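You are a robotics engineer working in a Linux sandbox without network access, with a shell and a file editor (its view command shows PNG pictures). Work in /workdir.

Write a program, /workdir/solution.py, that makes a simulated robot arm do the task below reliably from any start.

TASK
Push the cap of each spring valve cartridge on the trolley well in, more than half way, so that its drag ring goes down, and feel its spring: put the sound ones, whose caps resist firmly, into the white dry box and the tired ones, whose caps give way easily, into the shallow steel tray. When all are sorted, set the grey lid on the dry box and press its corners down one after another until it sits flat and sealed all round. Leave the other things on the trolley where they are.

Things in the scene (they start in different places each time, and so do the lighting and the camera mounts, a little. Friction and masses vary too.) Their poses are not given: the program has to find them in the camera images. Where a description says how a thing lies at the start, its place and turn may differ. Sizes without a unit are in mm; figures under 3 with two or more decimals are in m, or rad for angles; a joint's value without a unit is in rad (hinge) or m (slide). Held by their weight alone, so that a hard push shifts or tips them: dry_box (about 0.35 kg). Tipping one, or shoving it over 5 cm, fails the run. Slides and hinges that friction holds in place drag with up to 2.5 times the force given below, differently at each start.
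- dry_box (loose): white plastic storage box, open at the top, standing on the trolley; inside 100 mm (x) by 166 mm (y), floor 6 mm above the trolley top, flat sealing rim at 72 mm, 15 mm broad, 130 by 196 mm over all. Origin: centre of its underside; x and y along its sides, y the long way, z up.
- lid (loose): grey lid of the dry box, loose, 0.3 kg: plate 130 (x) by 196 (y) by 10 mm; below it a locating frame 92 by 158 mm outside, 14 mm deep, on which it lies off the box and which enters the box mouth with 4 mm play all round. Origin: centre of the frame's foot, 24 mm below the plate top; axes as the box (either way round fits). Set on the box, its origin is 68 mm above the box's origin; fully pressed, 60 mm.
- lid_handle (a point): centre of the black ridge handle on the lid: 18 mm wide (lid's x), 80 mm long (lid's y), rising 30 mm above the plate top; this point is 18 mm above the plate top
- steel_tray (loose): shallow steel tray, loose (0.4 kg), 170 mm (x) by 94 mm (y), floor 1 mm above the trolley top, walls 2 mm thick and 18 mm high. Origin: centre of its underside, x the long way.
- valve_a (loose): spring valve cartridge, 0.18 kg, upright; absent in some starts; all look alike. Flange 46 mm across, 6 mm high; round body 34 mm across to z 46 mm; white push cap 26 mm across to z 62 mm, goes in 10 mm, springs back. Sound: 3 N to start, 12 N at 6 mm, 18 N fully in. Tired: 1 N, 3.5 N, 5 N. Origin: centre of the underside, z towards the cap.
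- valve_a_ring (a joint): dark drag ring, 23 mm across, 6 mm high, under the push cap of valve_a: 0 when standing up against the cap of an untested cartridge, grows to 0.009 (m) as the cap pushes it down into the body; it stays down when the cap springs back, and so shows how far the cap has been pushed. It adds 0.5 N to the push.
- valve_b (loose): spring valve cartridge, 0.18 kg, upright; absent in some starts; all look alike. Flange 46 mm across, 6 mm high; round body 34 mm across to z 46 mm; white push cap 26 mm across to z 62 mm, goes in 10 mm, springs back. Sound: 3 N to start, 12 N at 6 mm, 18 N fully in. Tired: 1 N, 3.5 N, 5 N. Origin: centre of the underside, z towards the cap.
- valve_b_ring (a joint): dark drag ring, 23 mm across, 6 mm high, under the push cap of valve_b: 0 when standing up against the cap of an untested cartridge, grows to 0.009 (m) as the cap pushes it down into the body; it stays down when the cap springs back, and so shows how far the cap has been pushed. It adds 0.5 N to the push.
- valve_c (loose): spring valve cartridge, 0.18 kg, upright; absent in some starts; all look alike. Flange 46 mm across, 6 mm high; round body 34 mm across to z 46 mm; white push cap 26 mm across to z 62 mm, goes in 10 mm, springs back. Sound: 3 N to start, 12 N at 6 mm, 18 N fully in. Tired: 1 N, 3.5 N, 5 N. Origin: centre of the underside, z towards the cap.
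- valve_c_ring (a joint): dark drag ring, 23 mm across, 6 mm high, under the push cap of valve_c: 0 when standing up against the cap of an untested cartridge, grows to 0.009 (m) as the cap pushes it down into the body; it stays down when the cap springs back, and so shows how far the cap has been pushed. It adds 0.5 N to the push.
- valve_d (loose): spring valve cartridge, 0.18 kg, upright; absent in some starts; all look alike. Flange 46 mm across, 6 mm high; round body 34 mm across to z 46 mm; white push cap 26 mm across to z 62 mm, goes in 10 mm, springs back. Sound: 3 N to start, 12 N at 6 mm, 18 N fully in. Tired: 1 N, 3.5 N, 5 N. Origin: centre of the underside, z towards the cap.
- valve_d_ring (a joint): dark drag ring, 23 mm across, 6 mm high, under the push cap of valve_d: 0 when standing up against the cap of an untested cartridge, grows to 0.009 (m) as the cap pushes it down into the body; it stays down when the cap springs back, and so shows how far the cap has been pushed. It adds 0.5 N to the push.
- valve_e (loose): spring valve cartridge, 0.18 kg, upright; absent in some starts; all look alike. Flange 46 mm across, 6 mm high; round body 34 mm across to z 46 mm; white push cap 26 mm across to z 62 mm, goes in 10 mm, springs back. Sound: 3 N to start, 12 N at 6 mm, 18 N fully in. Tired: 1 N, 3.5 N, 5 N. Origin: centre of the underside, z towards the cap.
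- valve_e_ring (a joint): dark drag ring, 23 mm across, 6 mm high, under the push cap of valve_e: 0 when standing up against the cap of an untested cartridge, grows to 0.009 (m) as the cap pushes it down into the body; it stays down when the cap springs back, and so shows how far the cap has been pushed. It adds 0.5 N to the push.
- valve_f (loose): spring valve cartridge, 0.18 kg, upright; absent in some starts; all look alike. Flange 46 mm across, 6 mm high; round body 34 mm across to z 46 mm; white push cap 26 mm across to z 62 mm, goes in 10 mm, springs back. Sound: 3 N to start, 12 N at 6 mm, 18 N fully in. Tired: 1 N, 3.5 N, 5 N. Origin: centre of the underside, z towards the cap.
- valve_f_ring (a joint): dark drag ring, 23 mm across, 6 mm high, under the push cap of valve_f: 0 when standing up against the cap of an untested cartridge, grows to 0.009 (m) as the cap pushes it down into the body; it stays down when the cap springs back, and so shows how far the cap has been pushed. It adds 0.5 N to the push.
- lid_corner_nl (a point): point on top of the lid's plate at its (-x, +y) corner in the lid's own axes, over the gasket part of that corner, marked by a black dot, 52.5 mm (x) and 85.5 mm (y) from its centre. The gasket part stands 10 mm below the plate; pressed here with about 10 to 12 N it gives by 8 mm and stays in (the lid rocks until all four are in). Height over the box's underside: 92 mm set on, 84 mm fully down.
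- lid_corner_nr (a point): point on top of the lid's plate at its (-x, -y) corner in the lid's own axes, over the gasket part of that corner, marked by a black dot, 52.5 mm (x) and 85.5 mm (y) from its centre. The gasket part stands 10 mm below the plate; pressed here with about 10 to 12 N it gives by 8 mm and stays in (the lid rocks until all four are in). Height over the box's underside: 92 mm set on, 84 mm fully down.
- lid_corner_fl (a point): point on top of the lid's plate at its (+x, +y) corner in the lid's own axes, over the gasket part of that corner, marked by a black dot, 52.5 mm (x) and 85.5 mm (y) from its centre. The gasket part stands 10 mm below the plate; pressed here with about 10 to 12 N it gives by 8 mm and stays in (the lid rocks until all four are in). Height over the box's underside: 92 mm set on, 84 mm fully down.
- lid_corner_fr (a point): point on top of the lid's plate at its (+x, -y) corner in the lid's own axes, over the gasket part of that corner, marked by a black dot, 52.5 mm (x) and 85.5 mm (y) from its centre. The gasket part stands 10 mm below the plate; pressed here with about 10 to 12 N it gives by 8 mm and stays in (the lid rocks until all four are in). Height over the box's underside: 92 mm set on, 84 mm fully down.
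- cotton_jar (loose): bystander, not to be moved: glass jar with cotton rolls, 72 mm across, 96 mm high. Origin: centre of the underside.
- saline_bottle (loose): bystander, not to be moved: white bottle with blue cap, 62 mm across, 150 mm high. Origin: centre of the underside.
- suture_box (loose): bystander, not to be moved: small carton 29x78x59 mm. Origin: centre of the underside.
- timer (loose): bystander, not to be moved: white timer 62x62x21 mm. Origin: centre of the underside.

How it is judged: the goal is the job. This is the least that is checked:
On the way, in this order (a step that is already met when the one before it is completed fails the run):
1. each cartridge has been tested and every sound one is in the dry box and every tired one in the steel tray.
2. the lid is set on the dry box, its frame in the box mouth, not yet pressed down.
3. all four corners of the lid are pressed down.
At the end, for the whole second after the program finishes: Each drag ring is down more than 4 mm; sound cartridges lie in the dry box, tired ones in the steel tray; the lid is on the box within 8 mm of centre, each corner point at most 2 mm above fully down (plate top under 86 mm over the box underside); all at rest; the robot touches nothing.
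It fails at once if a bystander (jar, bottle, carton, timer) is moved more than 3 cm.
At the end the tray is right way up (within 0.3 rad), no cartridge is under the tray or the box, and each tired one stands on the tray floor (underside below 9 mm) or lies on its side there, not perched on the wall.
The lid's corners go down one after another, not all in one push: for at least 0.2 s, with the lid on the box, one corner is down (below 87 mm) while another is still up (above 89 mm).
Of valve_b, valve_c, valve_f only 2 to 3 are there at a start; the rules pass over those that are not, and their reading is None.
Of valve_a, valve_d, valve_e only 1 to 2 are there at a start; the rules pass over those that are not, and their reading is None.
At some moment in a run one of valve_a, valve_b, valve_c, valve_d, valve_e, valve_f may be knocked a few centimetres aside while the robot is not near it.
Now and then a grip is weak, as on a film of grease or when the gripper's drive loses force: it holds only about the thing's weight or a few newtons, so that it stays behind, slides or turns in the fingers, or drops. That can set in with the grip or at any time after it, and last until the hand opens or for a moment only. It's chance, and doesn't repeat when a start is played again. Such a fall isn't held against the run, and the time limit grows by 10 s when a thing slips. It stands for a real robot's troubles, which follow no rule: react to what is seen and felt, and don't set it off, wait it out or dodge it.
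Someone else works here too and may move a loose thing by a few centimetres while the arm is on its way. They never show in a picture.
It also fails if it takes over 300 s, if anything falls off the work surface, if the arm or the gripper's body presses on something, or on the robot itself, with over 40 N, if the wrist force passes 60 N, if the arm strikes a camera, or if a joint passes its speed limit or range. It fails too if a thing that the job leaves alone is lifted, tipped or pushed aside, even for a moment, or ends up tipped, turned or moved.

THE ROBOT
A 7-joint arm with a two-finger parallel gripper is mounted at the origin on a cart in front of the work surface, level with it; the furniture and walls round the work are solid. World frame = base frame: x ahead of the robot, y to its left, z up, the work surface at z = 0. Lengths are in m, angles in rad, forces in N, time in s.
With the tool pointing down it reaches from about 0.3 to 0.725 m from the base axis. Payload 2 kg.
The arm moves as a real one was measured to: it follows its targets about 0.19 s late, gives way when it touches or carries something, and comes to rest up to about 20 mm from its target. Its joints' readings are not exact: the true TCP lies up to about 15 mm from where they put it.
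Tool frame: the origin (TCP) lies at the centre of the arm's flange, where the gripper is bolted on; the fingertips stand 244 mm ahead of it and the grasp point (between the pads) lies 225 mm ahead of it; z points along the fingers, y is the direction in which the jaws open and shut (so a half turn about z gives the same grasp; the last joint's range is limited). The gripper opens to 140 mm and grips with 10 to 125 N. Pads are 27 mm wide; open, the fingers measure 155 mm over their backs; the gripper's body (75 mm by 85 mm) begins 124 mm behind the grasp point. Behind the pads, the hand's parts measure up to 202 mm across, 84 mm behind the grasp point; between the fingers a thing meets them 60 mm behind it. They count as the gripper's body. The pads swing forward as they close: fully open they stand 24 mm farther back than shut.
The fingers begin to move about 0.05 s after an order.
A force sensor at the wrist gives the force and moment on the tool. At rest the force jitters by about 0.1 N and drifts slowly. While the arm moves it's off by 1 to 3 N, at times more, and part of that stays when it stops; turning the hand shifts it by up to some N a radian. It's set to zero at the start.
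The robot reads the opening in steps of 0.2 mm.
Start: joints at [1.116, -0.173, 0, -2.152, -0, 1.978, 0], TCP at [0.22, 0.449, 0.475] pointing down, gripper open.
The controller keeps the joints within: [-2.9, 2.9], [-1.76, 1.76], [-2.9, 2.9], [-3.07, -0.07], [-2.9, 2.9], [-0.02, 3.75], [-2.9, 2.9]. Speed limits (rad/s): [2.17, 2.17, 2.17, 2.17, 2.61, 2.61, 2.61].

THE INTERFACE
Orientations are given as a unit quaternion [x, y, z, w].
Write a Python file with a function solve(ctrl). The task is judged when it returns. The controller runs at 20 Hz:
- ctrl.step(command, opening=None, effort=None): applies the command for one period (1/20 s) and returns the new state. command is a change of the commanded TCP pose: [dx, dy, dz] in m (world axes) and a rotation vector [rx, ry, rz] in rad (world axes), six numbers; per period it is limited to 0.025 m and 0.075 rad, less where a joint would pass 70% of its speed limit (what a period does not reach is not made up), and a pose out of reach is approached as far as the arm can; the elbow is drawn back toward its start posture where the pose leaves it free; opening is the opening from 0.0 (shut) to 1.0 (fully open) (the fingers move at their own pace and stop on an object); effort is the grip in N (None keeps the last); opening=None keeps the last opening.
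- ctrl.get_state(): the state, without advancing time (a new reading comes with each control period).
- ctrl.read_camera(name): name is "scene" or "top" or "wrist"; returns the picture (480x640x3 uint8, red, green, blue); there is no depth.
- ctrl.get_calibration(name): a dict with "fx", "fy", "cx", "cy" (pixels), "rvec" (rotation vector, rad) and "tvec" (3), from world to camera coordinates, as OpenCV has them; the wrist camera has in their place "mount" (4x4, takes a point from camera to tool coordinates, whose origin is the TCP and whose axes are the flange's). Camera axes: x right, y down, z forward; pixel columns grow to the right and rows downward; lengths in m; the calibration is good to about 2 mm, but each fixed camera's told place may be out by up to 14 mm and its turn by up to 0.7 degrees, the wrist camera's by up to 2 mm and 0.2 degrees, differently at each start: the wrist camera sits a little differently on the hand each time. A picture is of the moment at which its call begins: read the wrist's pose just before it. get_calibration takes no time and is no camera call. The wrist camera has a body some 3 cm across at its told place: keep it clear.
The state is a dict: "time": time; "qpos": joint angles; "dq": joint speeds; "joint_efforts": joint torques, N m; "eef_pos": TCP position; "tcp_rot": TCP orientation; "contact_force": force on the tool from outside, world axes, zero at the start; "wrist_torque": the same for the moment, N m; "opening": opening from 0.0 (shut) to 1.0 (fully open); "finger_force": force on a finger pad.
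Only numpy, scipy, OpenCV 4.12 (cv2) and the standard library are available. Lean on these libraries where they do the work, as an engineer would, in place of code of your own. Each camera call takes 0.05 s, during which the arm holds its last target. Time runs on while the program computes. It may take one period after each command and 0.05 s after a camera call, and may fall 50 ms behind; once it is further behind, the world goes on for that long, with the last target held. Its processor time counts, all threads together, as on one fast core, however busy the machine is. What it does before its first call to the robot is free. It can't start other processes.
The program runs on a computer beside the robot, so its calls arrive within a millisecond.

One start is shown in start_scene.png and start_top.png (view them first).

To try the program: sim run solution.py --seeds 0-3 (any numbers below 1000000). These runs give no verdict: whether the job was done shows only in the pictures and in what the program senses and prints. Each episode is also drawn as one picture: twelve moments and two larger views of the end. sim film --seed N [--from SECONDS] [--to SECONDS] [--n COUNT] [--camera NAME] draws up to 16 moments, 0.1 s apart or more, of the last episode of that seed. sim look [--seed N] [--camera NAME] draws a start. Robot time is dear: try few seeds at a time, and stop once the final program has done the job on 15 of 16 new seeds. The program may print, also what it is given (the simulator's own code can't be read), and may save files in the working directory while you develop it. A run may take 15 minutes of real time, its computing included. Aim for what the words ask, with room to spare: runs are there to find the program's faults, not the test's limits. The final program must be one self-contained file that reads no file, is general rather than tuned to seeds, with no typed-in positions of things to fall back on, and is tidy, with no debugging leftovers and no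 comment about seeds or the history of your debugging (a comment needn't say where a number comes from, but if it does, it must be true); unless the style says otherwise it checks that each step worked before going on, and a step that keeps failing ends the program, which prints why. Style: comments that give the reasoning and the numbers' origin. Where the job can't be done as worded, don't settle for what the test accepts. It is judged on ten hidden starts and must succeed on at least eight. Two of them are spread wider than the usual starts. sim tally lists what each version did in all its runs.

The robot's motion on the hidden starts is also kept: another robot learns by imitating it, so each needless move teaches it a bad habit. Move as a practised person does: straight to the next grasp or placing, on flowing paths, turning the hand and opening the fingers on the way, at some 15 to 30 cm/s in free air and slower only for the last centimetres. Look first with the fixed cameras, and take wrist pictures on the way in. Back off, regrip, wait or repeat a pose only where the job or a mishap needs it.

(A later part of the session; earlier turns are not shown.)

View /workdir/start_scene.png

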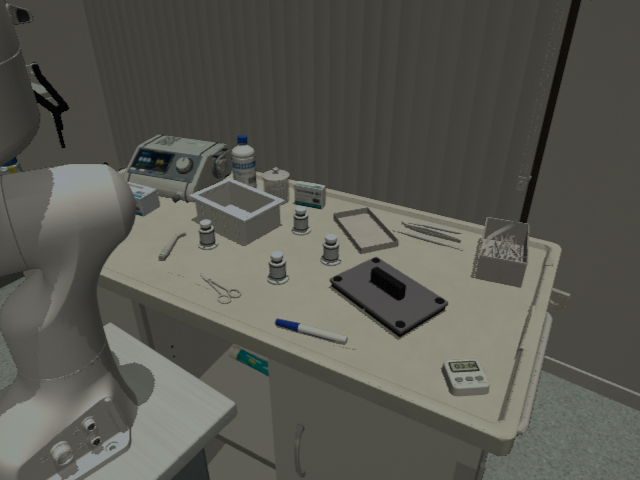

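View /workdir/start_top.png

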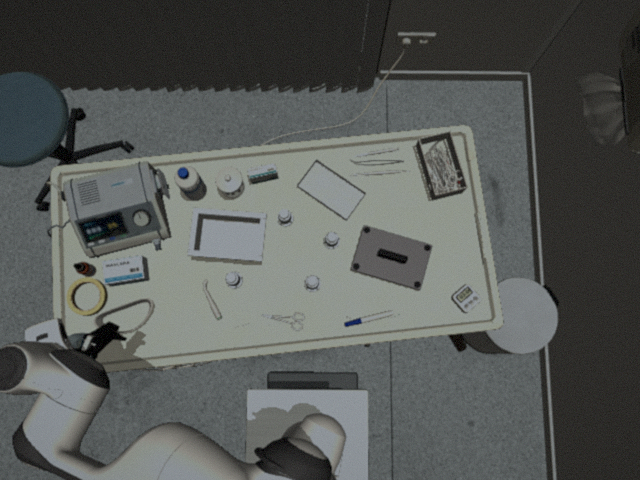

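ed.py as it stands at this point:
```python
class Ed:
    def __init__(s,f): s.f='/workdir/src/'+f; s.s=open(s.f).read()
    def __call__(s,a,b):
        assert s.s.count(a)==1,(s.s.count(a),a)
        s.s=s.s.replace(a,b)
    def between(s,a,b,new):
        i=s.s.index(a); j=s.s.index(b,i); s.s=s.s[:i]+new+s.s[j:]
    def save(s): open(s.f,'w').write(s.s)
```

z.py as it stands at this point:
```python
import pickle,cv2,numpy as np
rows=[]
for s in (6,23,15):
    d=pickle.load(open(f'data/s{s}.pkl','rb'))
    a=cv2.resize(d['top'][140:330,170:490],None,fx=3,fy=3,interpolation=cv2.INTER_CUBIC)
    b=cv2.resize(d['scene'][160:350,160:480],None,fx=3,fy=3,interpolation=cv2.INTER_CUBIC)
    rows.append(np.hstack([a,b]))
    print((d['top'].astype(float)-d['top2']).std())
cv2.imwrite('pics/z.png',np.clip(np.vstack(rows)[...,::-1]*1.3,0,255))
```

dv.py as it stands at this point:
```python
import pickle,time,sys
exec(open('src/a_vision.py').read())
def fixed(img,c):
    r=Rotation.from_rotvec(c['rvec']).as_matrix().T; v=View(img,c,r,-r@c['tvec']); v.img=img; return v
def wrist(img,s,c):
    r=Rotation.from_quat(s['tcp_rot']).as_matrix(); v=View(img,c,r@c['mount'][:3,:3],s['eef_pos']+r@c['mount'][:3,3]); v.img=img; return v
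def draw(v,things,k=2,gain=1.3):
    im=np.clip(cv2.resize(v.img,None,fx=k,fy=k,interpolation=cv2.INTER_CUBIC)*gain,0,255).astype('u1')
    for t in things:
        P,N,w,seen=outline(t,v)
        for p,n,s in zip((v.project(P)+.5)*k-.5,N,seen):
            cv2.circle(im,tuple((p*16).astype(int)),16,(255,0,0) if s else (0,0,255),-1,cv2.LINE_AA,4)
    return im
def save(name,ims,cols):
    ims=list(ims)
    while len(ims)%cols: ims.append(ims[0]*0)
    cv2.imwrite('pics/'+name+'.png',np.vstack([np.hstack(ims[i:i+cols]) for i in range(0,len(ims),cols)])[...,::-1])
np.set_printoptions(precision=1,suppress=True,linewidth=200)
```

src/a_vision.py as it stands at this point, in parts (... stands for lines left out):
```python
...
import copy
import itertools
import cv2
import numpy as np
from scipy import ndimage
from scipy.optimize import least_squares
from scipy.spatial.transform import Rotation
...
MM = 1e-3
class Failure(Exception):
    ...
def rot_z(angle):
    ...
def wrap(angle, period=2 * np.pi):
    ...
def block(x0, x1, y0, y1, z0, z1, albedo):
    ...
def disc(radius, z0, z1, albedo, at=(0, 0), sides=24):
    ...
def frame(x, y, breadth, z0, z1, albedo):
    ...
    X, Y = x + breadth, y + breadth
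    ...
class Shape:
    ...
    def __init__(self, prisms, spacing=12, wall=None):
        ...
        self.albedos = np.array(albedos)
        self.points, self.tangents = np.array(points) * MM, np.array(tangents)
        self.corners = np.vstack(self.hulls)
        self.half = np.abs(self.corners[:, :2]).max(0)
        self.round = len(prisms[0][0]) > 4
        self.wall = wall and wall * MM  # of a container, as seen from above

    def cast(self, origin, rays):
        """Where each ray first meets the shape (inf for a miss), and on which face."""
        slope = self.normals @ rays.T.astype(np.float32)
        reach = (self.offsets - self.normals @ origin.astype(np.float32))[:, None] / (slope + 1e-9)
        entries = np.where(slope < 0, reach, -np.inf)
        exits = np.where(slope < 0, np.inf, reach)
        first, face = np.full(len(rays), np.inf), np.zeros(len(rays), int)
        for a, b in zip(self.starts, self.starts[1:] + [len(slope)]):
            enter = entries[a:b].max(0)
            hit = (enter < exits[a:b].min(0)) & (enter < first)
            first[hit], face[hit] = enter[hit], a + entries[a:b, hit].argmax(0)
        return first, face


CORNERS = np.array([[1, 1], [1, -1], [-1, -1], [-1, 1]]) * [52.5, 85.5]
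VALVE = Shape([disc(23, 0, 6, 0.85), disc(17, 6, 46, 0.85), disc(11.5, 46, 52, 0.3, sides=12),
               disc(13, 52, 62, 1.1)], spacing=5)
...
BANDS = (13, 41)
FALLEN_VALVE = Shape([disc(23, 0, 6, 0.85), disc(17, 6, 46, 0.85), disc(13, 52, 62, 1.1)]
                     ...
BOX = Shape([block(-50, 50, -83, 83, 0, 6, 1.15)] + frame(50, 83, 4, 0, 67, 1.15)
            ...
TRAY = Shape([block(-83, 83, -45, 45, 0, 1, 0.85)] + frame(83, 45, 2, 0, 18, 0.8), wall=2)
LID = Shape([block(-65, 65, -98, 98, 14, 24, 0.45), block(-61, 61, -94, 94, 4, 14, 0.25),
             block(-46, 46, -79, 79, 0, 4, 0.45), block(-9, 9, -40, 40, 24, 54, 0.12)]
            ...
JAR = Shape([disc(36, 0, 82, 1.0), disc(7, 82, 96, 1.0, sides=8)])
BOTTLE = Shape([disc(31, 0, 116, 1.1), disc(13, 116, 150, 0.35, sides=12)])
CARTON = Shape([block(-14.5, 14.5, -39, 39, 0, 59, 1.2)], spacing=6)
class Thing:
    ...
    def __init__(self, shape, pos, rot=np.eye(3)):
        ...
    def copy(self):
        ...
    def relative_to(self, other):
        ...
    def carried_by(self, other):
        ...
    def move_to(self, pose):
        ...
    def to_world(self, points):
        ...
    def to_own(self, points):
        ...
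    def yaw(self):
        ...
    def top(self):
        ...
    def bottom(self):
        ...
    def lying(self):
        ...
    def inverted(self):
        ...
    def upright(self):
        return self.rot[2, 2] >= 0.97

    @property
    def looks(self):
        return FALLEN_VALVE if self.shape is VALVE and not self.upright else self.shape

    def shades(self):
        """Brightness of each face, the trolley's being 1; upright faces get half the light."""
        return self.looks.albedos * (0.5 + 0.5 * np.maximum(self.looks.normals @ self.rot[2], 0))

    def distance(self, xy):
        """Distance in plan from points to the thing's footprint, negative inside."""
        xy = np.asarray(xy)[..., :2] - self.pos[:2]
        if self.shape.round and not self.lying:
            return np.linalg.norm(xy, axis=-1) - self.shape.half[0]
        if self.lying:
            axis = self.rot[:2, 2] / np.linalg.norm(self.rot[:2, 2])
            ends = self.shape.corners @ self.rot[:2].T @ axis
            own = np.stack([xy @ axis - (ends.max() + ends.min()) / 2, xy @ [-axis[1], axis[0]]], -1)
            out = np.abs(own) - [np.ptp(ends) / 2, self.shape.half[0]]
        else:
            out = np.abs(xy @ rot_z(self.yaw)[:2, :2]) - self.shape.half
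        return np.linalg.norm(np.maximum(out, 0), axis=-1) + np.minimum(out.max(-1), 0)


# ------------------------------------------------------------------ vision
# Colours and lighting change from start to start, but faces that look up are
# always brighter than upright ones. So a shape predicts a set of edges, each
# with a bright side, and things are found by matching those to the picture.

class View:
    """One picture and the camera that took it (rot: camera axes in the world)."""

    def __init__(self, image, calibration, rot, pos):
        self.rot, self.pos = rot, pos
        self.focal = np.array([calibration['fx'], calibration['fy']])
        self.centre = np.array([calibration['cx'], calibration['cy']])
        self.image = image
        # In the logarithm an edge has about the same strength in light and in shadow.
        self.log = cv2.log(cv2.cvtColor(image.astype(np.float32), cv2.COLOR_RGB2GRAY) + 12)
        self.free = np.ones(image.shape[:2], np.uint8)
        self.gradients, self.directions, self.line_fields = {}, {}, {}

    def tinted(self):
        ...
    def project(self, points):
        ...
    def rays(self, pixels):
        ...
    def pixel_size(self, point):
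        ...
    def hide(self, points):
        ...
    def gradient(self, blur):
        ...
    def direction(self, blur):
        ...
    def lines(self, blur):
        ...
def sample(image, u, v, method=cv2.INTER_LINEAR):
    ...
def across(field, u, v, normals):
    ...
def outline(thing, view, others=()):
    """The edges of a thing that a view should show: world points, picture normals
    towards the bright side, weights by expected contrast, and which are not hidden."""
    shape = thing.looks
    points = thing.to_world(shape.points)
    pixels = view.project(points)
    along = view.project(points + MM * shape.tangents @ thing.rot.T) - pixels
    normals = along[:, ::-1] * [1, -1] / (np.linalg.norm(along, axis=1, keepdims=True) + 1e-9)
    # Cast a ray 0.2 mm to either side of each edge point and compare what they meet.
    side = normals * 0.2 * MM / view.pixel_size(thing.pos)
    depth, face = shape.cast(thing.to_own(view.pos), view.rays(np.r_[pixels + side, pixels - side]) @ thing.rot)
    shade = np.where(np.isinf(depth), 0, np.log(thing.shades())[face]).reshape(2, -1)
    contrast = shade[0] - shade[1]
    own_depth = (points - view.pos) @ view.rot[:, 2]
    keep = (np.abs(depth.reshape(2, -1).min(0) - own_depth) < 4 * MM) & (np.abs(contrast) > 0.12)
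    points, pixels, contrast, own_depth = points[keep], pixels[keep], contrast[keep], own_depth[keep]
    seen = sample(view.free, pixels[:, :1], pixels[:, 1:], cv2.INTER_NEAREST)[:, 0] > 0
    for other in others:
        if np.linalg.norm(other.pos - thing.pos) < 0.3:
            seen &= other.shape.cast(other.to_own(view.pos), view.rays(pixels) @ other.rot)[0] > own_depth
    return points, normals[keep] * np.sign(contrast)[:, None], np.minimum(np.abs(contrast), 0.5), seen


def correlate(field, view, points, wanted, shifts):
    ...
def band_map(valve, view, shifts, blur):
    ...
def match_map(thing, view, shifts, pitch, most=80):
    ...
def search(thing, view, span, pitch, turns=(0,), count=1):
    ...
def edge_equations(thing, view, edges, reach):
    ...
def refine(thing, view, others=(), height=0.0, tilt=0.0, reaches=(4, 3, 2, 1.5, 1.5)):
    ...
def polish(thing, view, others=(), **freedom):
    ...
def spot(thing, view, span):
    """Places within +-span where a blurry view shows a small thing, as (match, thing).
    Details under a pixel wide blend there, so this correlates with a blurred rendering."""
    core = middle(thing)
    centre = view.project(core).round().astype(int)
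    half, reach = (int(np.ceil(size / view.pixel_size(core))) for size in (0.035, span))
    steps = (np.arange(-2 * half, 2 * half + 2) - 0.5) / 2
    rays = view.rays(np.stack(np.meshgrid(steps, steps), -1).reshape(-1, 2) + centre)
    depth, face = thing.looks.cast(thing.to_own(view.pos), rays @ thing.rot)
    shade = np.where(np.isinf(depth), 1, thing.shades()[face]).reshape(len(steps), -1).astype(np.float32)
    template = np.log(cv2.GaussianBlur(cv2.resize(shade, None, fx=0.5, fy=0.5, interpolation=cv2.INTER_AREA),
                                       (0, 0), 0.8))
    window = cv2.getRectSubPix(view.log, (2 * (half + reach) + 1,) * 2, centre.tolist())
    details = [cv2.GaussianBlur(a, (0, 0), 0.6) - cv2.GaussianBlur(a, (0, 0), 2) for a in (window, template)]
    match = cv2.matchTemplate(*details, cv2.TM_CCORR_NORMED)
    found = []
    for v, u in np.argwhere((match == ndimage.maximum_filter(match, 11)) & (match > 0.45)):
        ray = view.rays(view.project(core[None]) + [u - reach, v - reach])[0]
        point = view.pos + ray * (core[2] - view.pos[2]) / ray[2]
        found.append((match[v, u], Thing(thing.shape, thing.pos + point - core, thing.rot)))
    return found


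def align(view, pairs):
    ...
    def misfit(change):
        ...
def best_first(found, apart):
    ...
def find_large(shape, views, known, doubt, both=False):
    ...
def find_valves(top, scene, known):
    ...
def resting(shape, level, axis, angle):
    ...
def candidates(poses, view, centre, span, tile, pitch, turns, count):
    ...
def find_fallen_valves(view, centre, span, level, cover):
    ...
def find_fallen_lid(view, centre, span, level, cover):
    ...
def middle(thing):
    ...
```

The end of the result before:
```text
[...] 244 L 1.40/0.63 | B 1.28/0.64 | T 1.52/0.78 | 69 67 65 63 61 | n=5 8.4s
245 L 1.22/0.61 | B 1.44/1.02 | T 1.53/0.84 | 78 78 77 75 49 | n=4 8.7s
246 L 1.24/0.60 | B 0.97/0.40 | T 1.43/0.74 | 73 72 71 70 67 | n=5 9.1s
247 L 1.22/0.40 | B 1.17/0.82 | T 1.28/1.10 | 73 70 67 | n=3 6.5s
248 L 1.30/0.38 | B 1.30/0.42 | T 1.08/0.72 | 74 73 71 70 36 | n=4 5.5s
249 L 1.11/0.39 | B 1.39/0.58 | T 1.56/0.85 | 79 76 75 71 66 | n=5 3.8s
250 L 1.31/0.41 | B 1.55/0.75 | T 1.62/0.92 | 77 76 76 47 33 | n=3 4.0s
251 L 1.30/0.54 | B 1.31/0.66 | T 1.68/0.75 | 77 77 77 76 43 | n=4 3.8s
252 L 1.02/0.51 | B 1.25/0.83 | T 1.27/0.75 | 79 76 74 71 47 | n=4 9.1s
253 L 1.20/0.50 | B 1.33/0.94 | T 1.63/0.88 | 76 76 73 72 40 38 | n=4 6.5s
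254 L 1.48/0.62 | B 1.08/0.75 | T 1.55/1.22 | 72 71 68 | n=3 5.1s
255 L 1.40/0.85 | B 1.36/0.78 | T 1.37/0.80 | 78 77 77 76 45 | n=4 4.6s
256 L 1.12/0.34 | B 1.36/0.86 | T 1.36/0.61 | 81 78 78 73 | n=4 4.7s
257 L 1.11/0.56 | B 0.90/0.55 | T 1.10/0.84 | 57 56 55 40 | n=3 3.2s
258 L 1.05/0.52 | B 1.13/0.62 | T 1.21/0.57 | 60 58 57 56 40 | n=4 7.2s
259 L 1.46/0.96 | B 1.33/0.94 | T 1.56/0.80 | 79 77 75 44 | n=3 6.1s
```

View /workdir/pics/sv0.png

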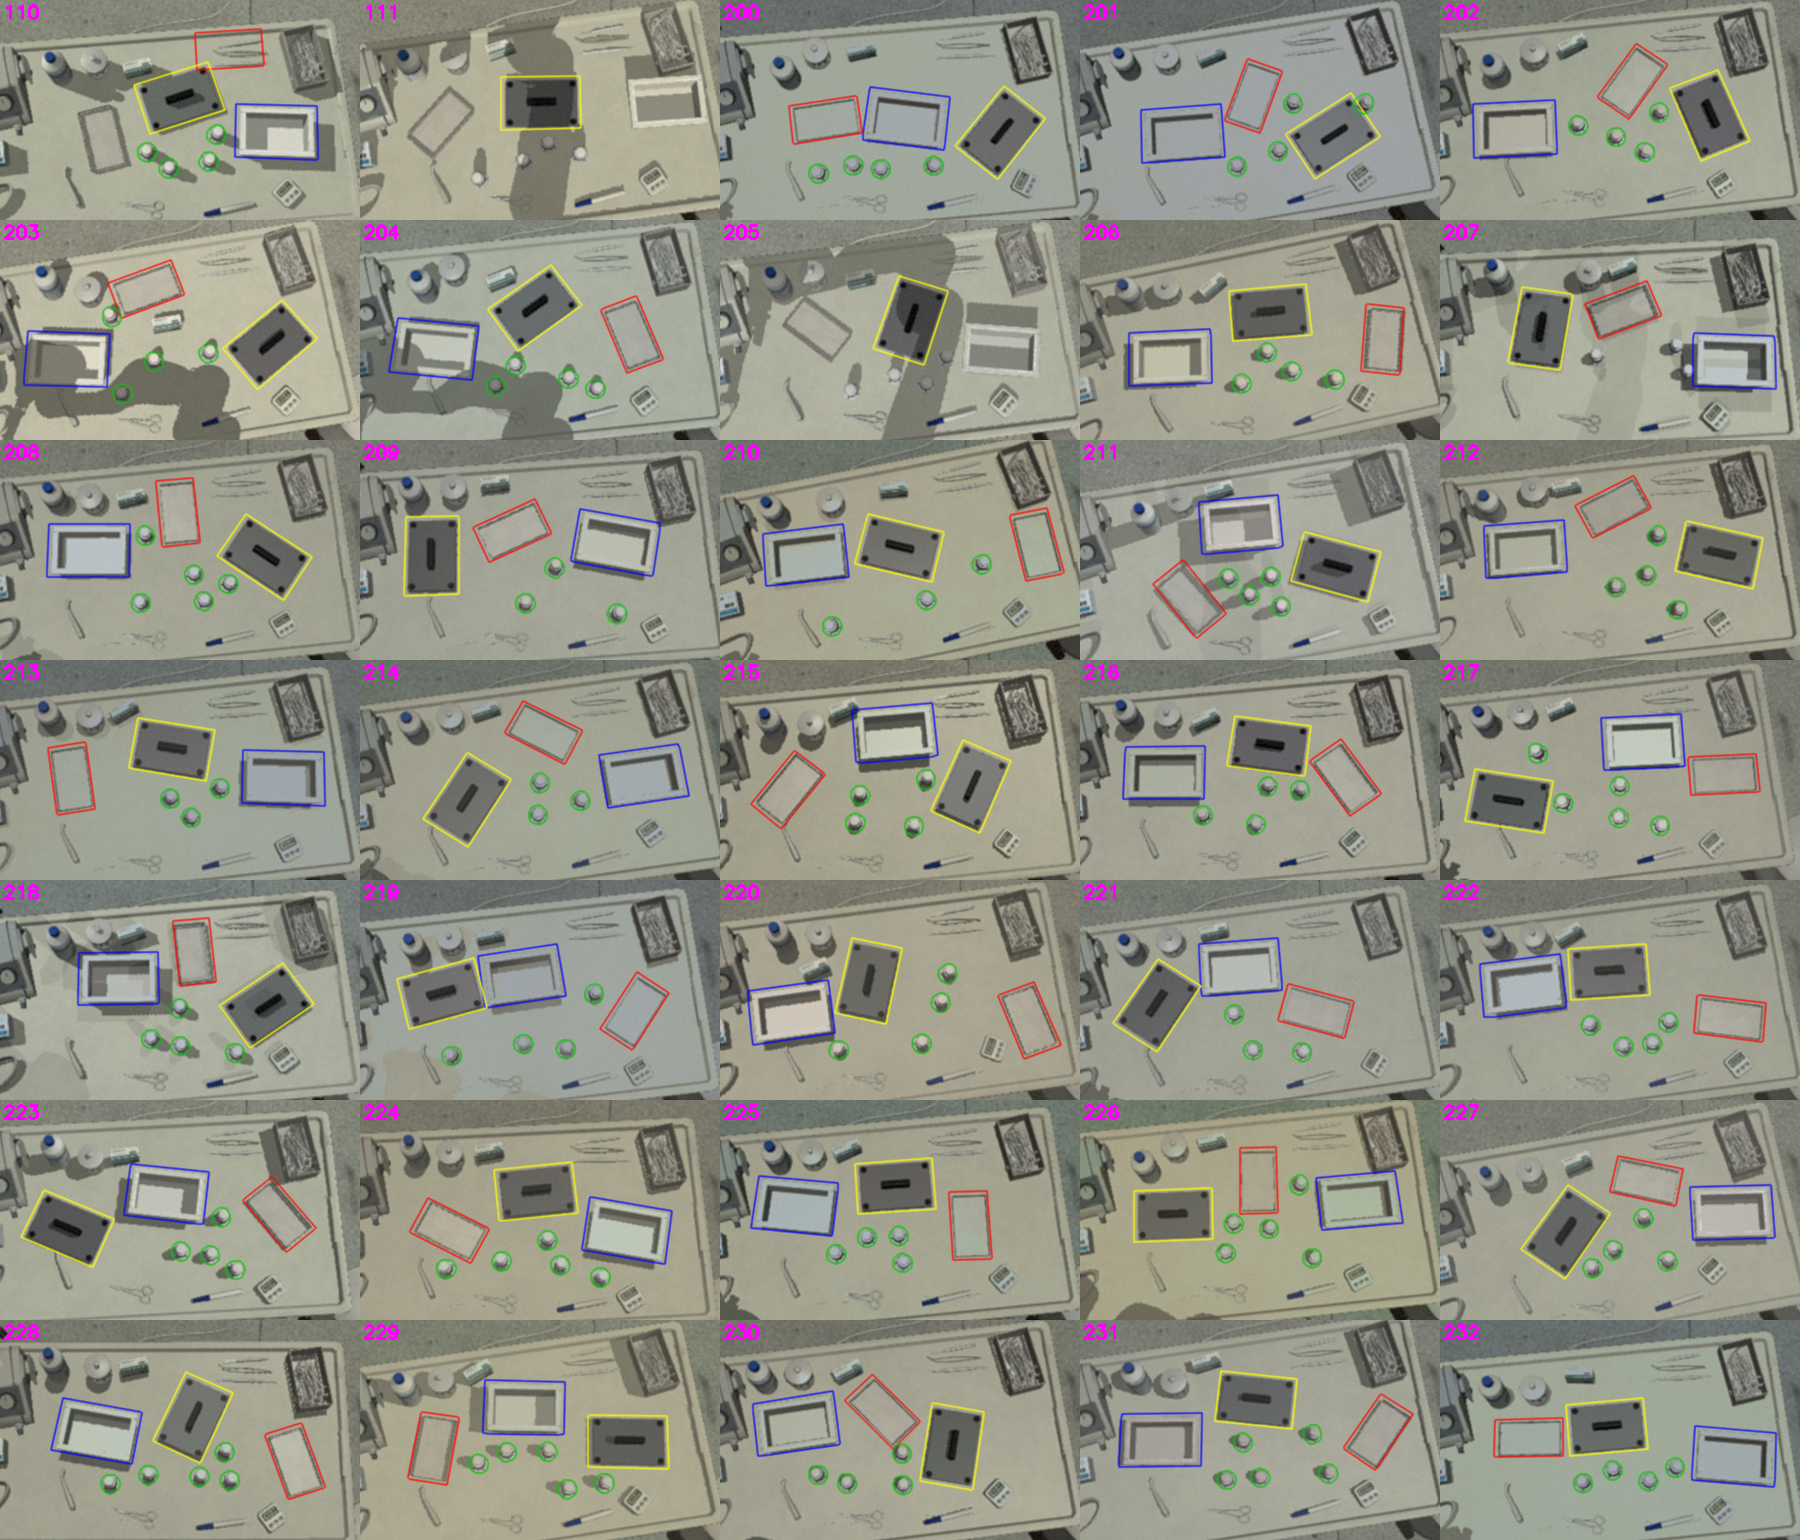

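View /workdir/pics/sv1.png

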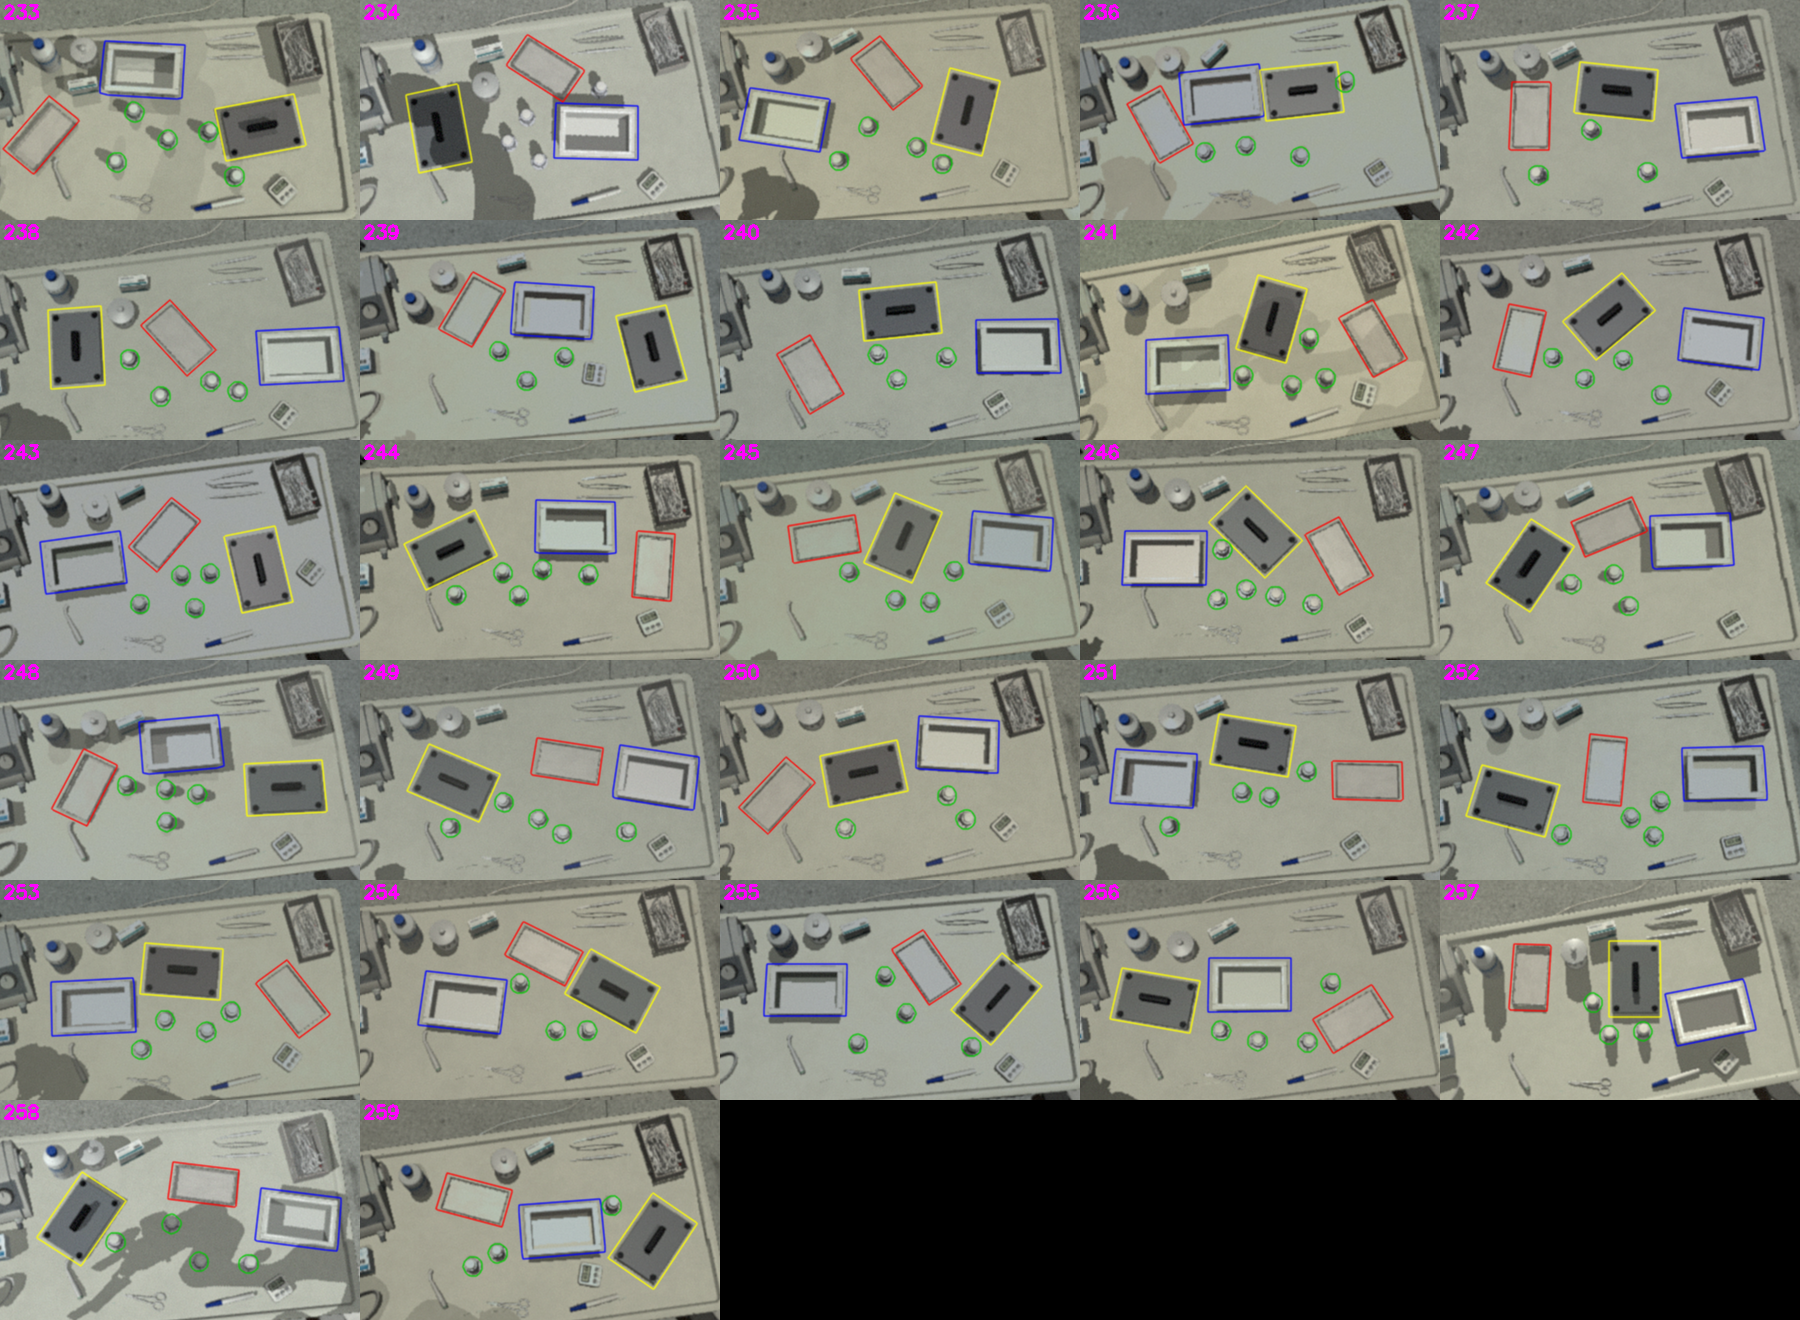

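```bash
cd /workdir; cat > z2.py <<'E'
exec(open('dv.py').read())
ims=[]
for s in (111,205,234,207,110,257):
    d=pickle.load(open(f'data/s{s}.pkl','rb'))
    for n,k in(('top',2.4),('scene',2)):
        v=fixed(d[n],d['cal_'+n]);c=v.project(np.array([.56,-.03,0]));im=cv2.getRectSubPix(d[n],(int(720/k),int(400/k)),c.tolist());im=cv2.resize(im,(720,400),interpolation=cv2.INTER_CUBIC);cv2.putText(im,str(s),(3,18),0,.6,(255,0,255),2);ims.append(im)
save('z',ims,2)
E
python3 z2.py
```

View /workdir/pics/z.png

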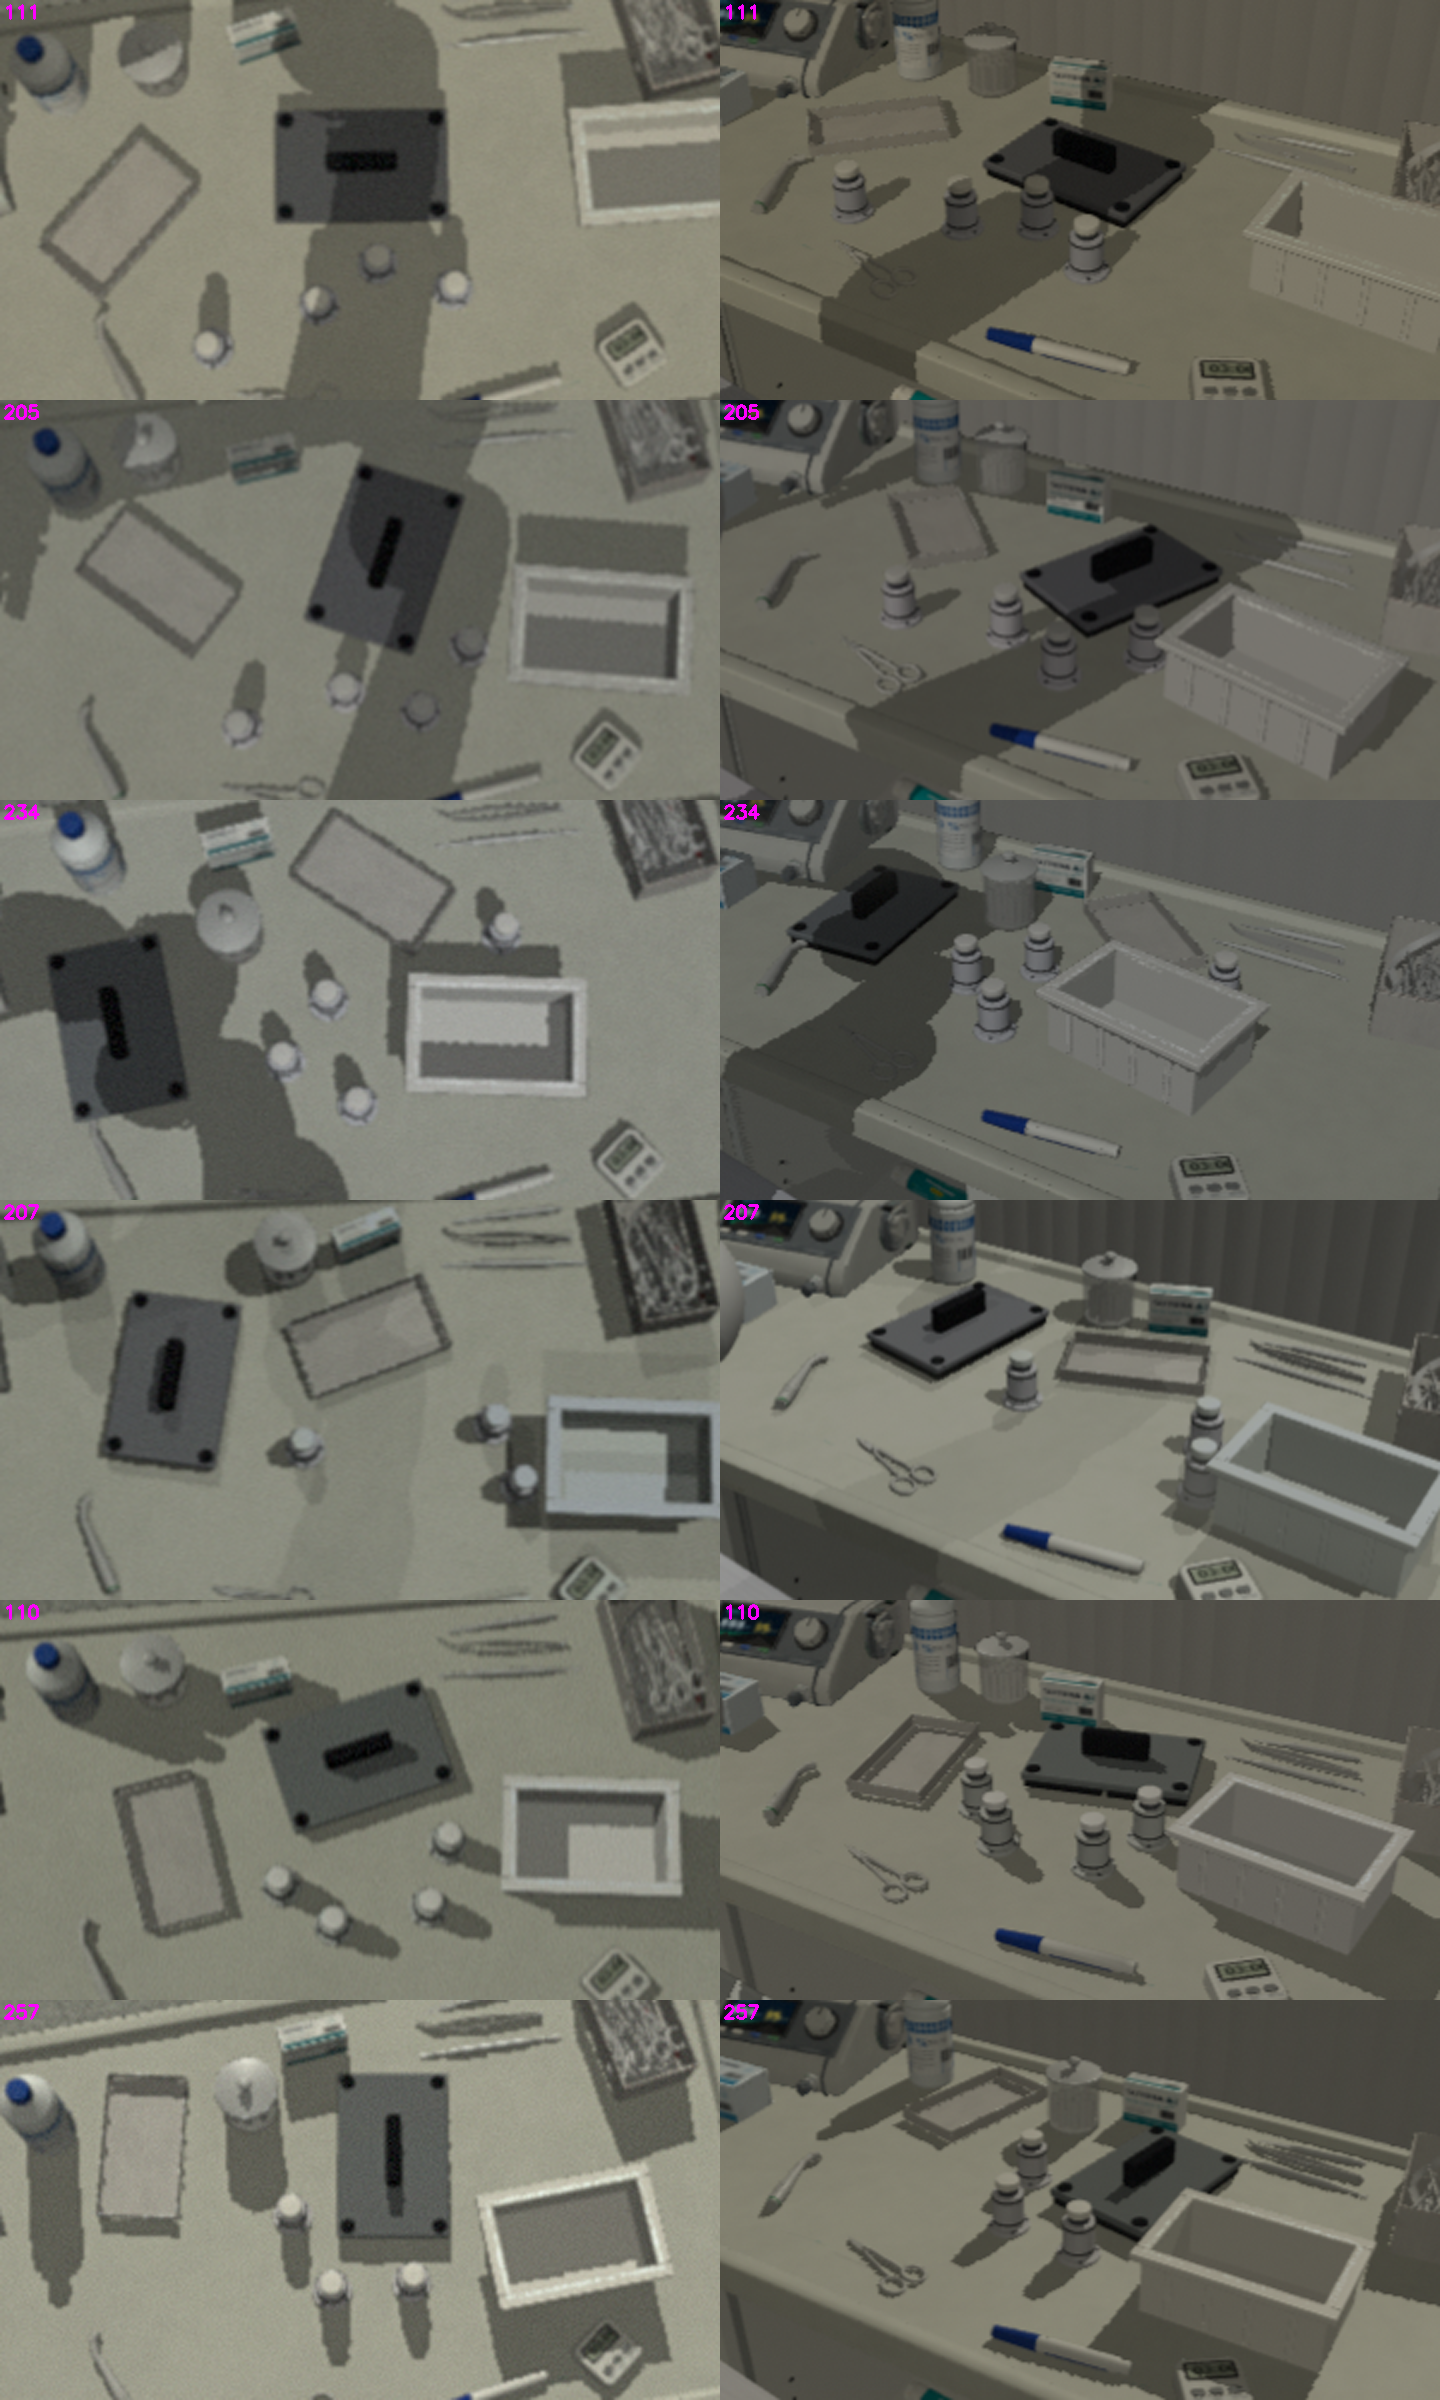

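```bash
cd /workdir; cp -r src src_v19; cat > e13.py <<'E'
from ed import Ed
e=Ed('a_vision.py')
e.between("    def cast(self, origin, rays):","        entries = np.where",'''    def cast(self, origin, rays):
        """Where each ray first meets the shape (inf for a miss), and on which face.
        The rays share either their origin or their direction."""
        slope = self.normals @ np.atleast_2d(rays).T.astype(np.float32)
        reach = (self.offsets[:, None] - self.normals @ np.atleast_2d(origin).T.astype(np.float32)) / (slope + 1e-9)
''')
e("first, face = np.full(len(rays), np.inf), np.zeros(len(rays), int)","first, face = np.full(reach.shape[1], np.inf), np.zeros(reach.shape[1], int)")
e("hit = (enter < exits[a:b].min(0)) & (enter < first)","hit = (enter < exits[a:b].min(0)) & (enter < first) & (enter > 0)")
e.between("    def shades(self):","    def distance(",'''    def render(self, view, pixels):
        """Depth (inf for a miss) and brightness at each pixel, the trolley's being 1. Half of
        that is diffuse light; the rest is the lamp's, and is lacking in the thing's shadow."""
        shape, rays = self.looks, view.rays(pixels)
        depth, face = shape.cast(self.to_own(view.pos), rays @ self.rot)
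        hit = np.isfinite(depth)
        lit = np.where(hit, np.maximum(shape.normals @ (view.lamp @ self.rot), 0)[face], 1)
        if view.lamp[:2].any():
            reach = np.where(hit, depth - 0.2 * MM, (self.bottom - view.pos[2]) / rays[:, 2])
            lit *= np.isinf(shape.cast(self.to_own(view.pos + reach[:, None] * rays), view.lamp @ self.rot)[0])
        return depth, np.where(hit, shape.albedos[face], 1) * (0.5 + 0.5 * lit)

''')
e("""    def __init__(self, image, calibration, rot, pos):
        self.rot, self.pos = rot, pos
""","""    def __init__(self, image, calibration, rot, pos, lamp=OVERHEAD):
        self.rot, self.pos, self.lamp = rot, pos, lamp
""")
e("class View:",'''# Directions towards the lamp, scaled to unit height: overhead, or 45 degrees up from any side.
OVERHEAD = np.array([0.0, 0, 1])
LAMPS = [OVERHEAD] + [rot_z(angle) @ [1, 0, 1] for angle in np.arange(12) * np.pi / 6]


class View:''')
e("""    depth, face = shape.cast(thing.to_own(view.pos), view.rays(np.r_[pixels + side, pixels - side]) @ thing.rot)
    shade = np.where(np.isinf(depth), 0, np.log(thing.shades())[face]).reshape(2, -1)
    contrast = shade[0] - shade[1]
""","""    depth, shade = thing.render(view, np.r_[pixels + side, pixels - side])
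    contrast = np.subtract(*np.log(shade).reshape(2, -1))
""")
e("""    rays = view.rays(np.stack(np.meshgrid(steps, steps), -1).reshape(-1, 2) + centre)
    depth, face = thing.looks.cast(thing.to_own(view.pos), rays @ thing.rot)
    shade = np.where(np.isinf(depth), 1, thing.shades()[face]).reshape(len(steps), -1).astype(np.float32)
""","""    _, shade = thing.render(view, np.stack(np.meshgrid(steps, steps), -1).reshape(-1, 2) + centre)
    shade = shade.reshape(len(steps), -1).astype(np.float32)
""")
e.save()
E
python3 e13.py; cat > t13.py <<'E'
exec(open('dv.py').read())
from multiprocessing import Pool
RIM=Shape(frame(50,83,15,70,72,1.6))
def one(s):
    d=pickle.load(open(f'data/s{s}.pkl','rb'));top=fixed(d['top'],d['cal_top']);sc=fixed(d['scene'],d['cal_scene'])
    _,lid,lid2=find_large(LID,(top,sc),[],.06)[0]
    out='%d '%s
    turns=np.arange(30)*np.pi/30
    found=best_first([f for y in(-.24,.24) for f in search(Thing(RIM,[.54,y,0]),top,.24,.006,turns,8) if lid.distance(f[1].pos)>.04],.02)[:3]
    out+='rim '+' '.join('%.2f'%m for m,_ in found)
    r=find_large(BOX,(sc,top),[lid2],.06)[0]
    out+=' old %.2f d %d'%(r[0],1e3*np.linalg.norm(r[2].pos-found[0][1].pos))
    b=r[2] if r[0]>1 else Thing(BOX,found[0][1].pos,found[0][1].rot)
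    rows=[]
    for lamp in LAMPS:
        top.lamp=sc.lamp=lamp
        f,m,_=polish(b,top);g=Thing(BOX,f.pos+lid2.pos-lid.pos,f.rot)
        m2=refine(search(g,sc,.03,.003)[0][1],sc)[1];rows.append((m,m2))
    rows=np.array(rows);k=rows.sum(1).argmax();top.lamp=sc.lamp=LAMPS[k]
    return out+' | '+' '.join('%d'%(100*x) for x in rows.sum(1))+' | best %d %s'%(k,rows[k]*100)
for l in Pool(4).map(one,[110,111,205,207,234,211,257,258,218,12,19,237,227,203,233,23,228,247,200,201,219,4,9,213]): print(l)
E
python3 t13.py
```

```text
110 rim 0.61 0.42 0.38 old 0.79 d 3 | 79 150 166 177 144 136 143 128 146 129 119 160 159 | best 3 [96.8 80.2]
111 rim 0.57 0.47 0.40 old 0.61 d 664 | 65 108 114 122 124 111 163 160 149 113 105 112 112 | best 6 [87.3 76.6]
205 rim 0.62 0.45 0.39 old 0.55 d 502 | 56 94 113 113 88 118 151 148 148 92 114 104 104 | best 6 [76.8 74.3]
207 rim 0.51 0.46 0.38 old 0.91 d 2 | 90 139 145 148 134 114 125 123 137 143 147 169 164 | best 11 [82.3 86.9]
234 rim 0.61 0.45 0.44 old 0.99 d 3 | 100 139 135 134 116 153 158 171 185 124 126 124 134 | best 8 [97.1 88.1]
211 rim 0.49 0.42 0.42 old 1.23 d 3 | 123 131 131 128 127 129 124 115 104 155 161 163 153 | best 11 [83.9 80.1]
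257 rim 0.55 0.36 0.34 old 0.90 d 0 | 90 164 154 161 153 117 144 120 154 154 111 164 171 | best 12 [86.  85.3]
258 rim 0.62 0.44 0.38 old 1.13 d 4 | 112 138 153 155 145 163 146 129 140 127 129 136 137 | best 5 [91.3 72.6]
218 rim 0.49 0.43 0.40 old 1.18 d 1 | 117 168 168 169 166 140 146 144 139 146 131 164 167 | best 3 [86.7 82.4]
12 rim 0.56 0.37 0.37 old 1.18 d 2 | 117 169 172 171 159 154 141 115 141 114 140 147 151 | best 2 [85.9 86.3]
19 rim 0.65 0.47 0.39 old 1.14 d 3 | 113 134 133 134 136 141 128 96 136 173 160 160 146 | best 9 [89.5 83.6]
237 rim 0.57 0.44 0.38 old 0.78 d 1 | 78 145 160 166 159 125 150 136 132 148 126 160 164 | best 3 [90.  76.1]
227 rim 0.46 0.41 0.40 old 0.81 d 3 | 85 153 157 159 128 107 109 97 110 103 143 151 148 | best 3 [82.5 77. ]
203 rim 0.45 0.38 0.34 old 0.99 d 1 | 99 138 142 139 133 154 148 103 138 118 135 148 138 | best 5 [81.4 73.4]
233 rim 0.59 0.41 0.39 old 1.49 d 2 | 149 148 148 148 151 160 155 106 142 174 152 157 146 | best 9 [90.5 83.7]
23 rim 0.66 0.46 0.40 old 1.39 d 3 | 138 172 173 173 168 176 166 143 174 146 155 164 166 | best 5 [92.4 83.7]
228 rim 0.44 0.40 0.39 old 1.07 d 292 | 106 159 167 167 155 155 138 109 123 103 147 159 157 | best 3 [81.2 86.5]
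247 rim 0.49 0.42 0.39 old 1.17 d 2 | 117 139 133 135 130 116 101 97 125 143 151 157 154 | best 11 [78.2 79.7]
200 rim 0.40 0.40 0.40 old 1.29 d 501 | 129 144 137 135 132 120 101 93 115 112 123 132 139 | best 1 [76.6 67.5]
201 rim 0.41 0.39 0.34 old 1.25 d 321 | 124 134 127 128 127 109 94 79 83 101 110 120 126 | best 1 [58.4 76.5]
219 rim 0.39 0.38 0.34 old 1.39 d 458 | 139 146 147 142 140 124 101 85 101 119 116 130 133 | best 2 [72.8 75. ]
4 rim 0.41 0.39 0.37 old 1.55 d 648 | 154 138 127 120 119 105 89 84 118 112 113 121 136 | best 0 [59.8 94.7]
9 rim 0.43 0.40 0.38 old 1.15 d 810 | 115 141 133 136 135 123 105 101 103 130 127 144 149 | best 12 [74.2 74.8]
213 rim 0.40 0.37 0.34 old 1.07 d 786 | 107 140 134 129 113 91 86 88 108 105 135 144 150 | best 12 [73.1 77.3]
```

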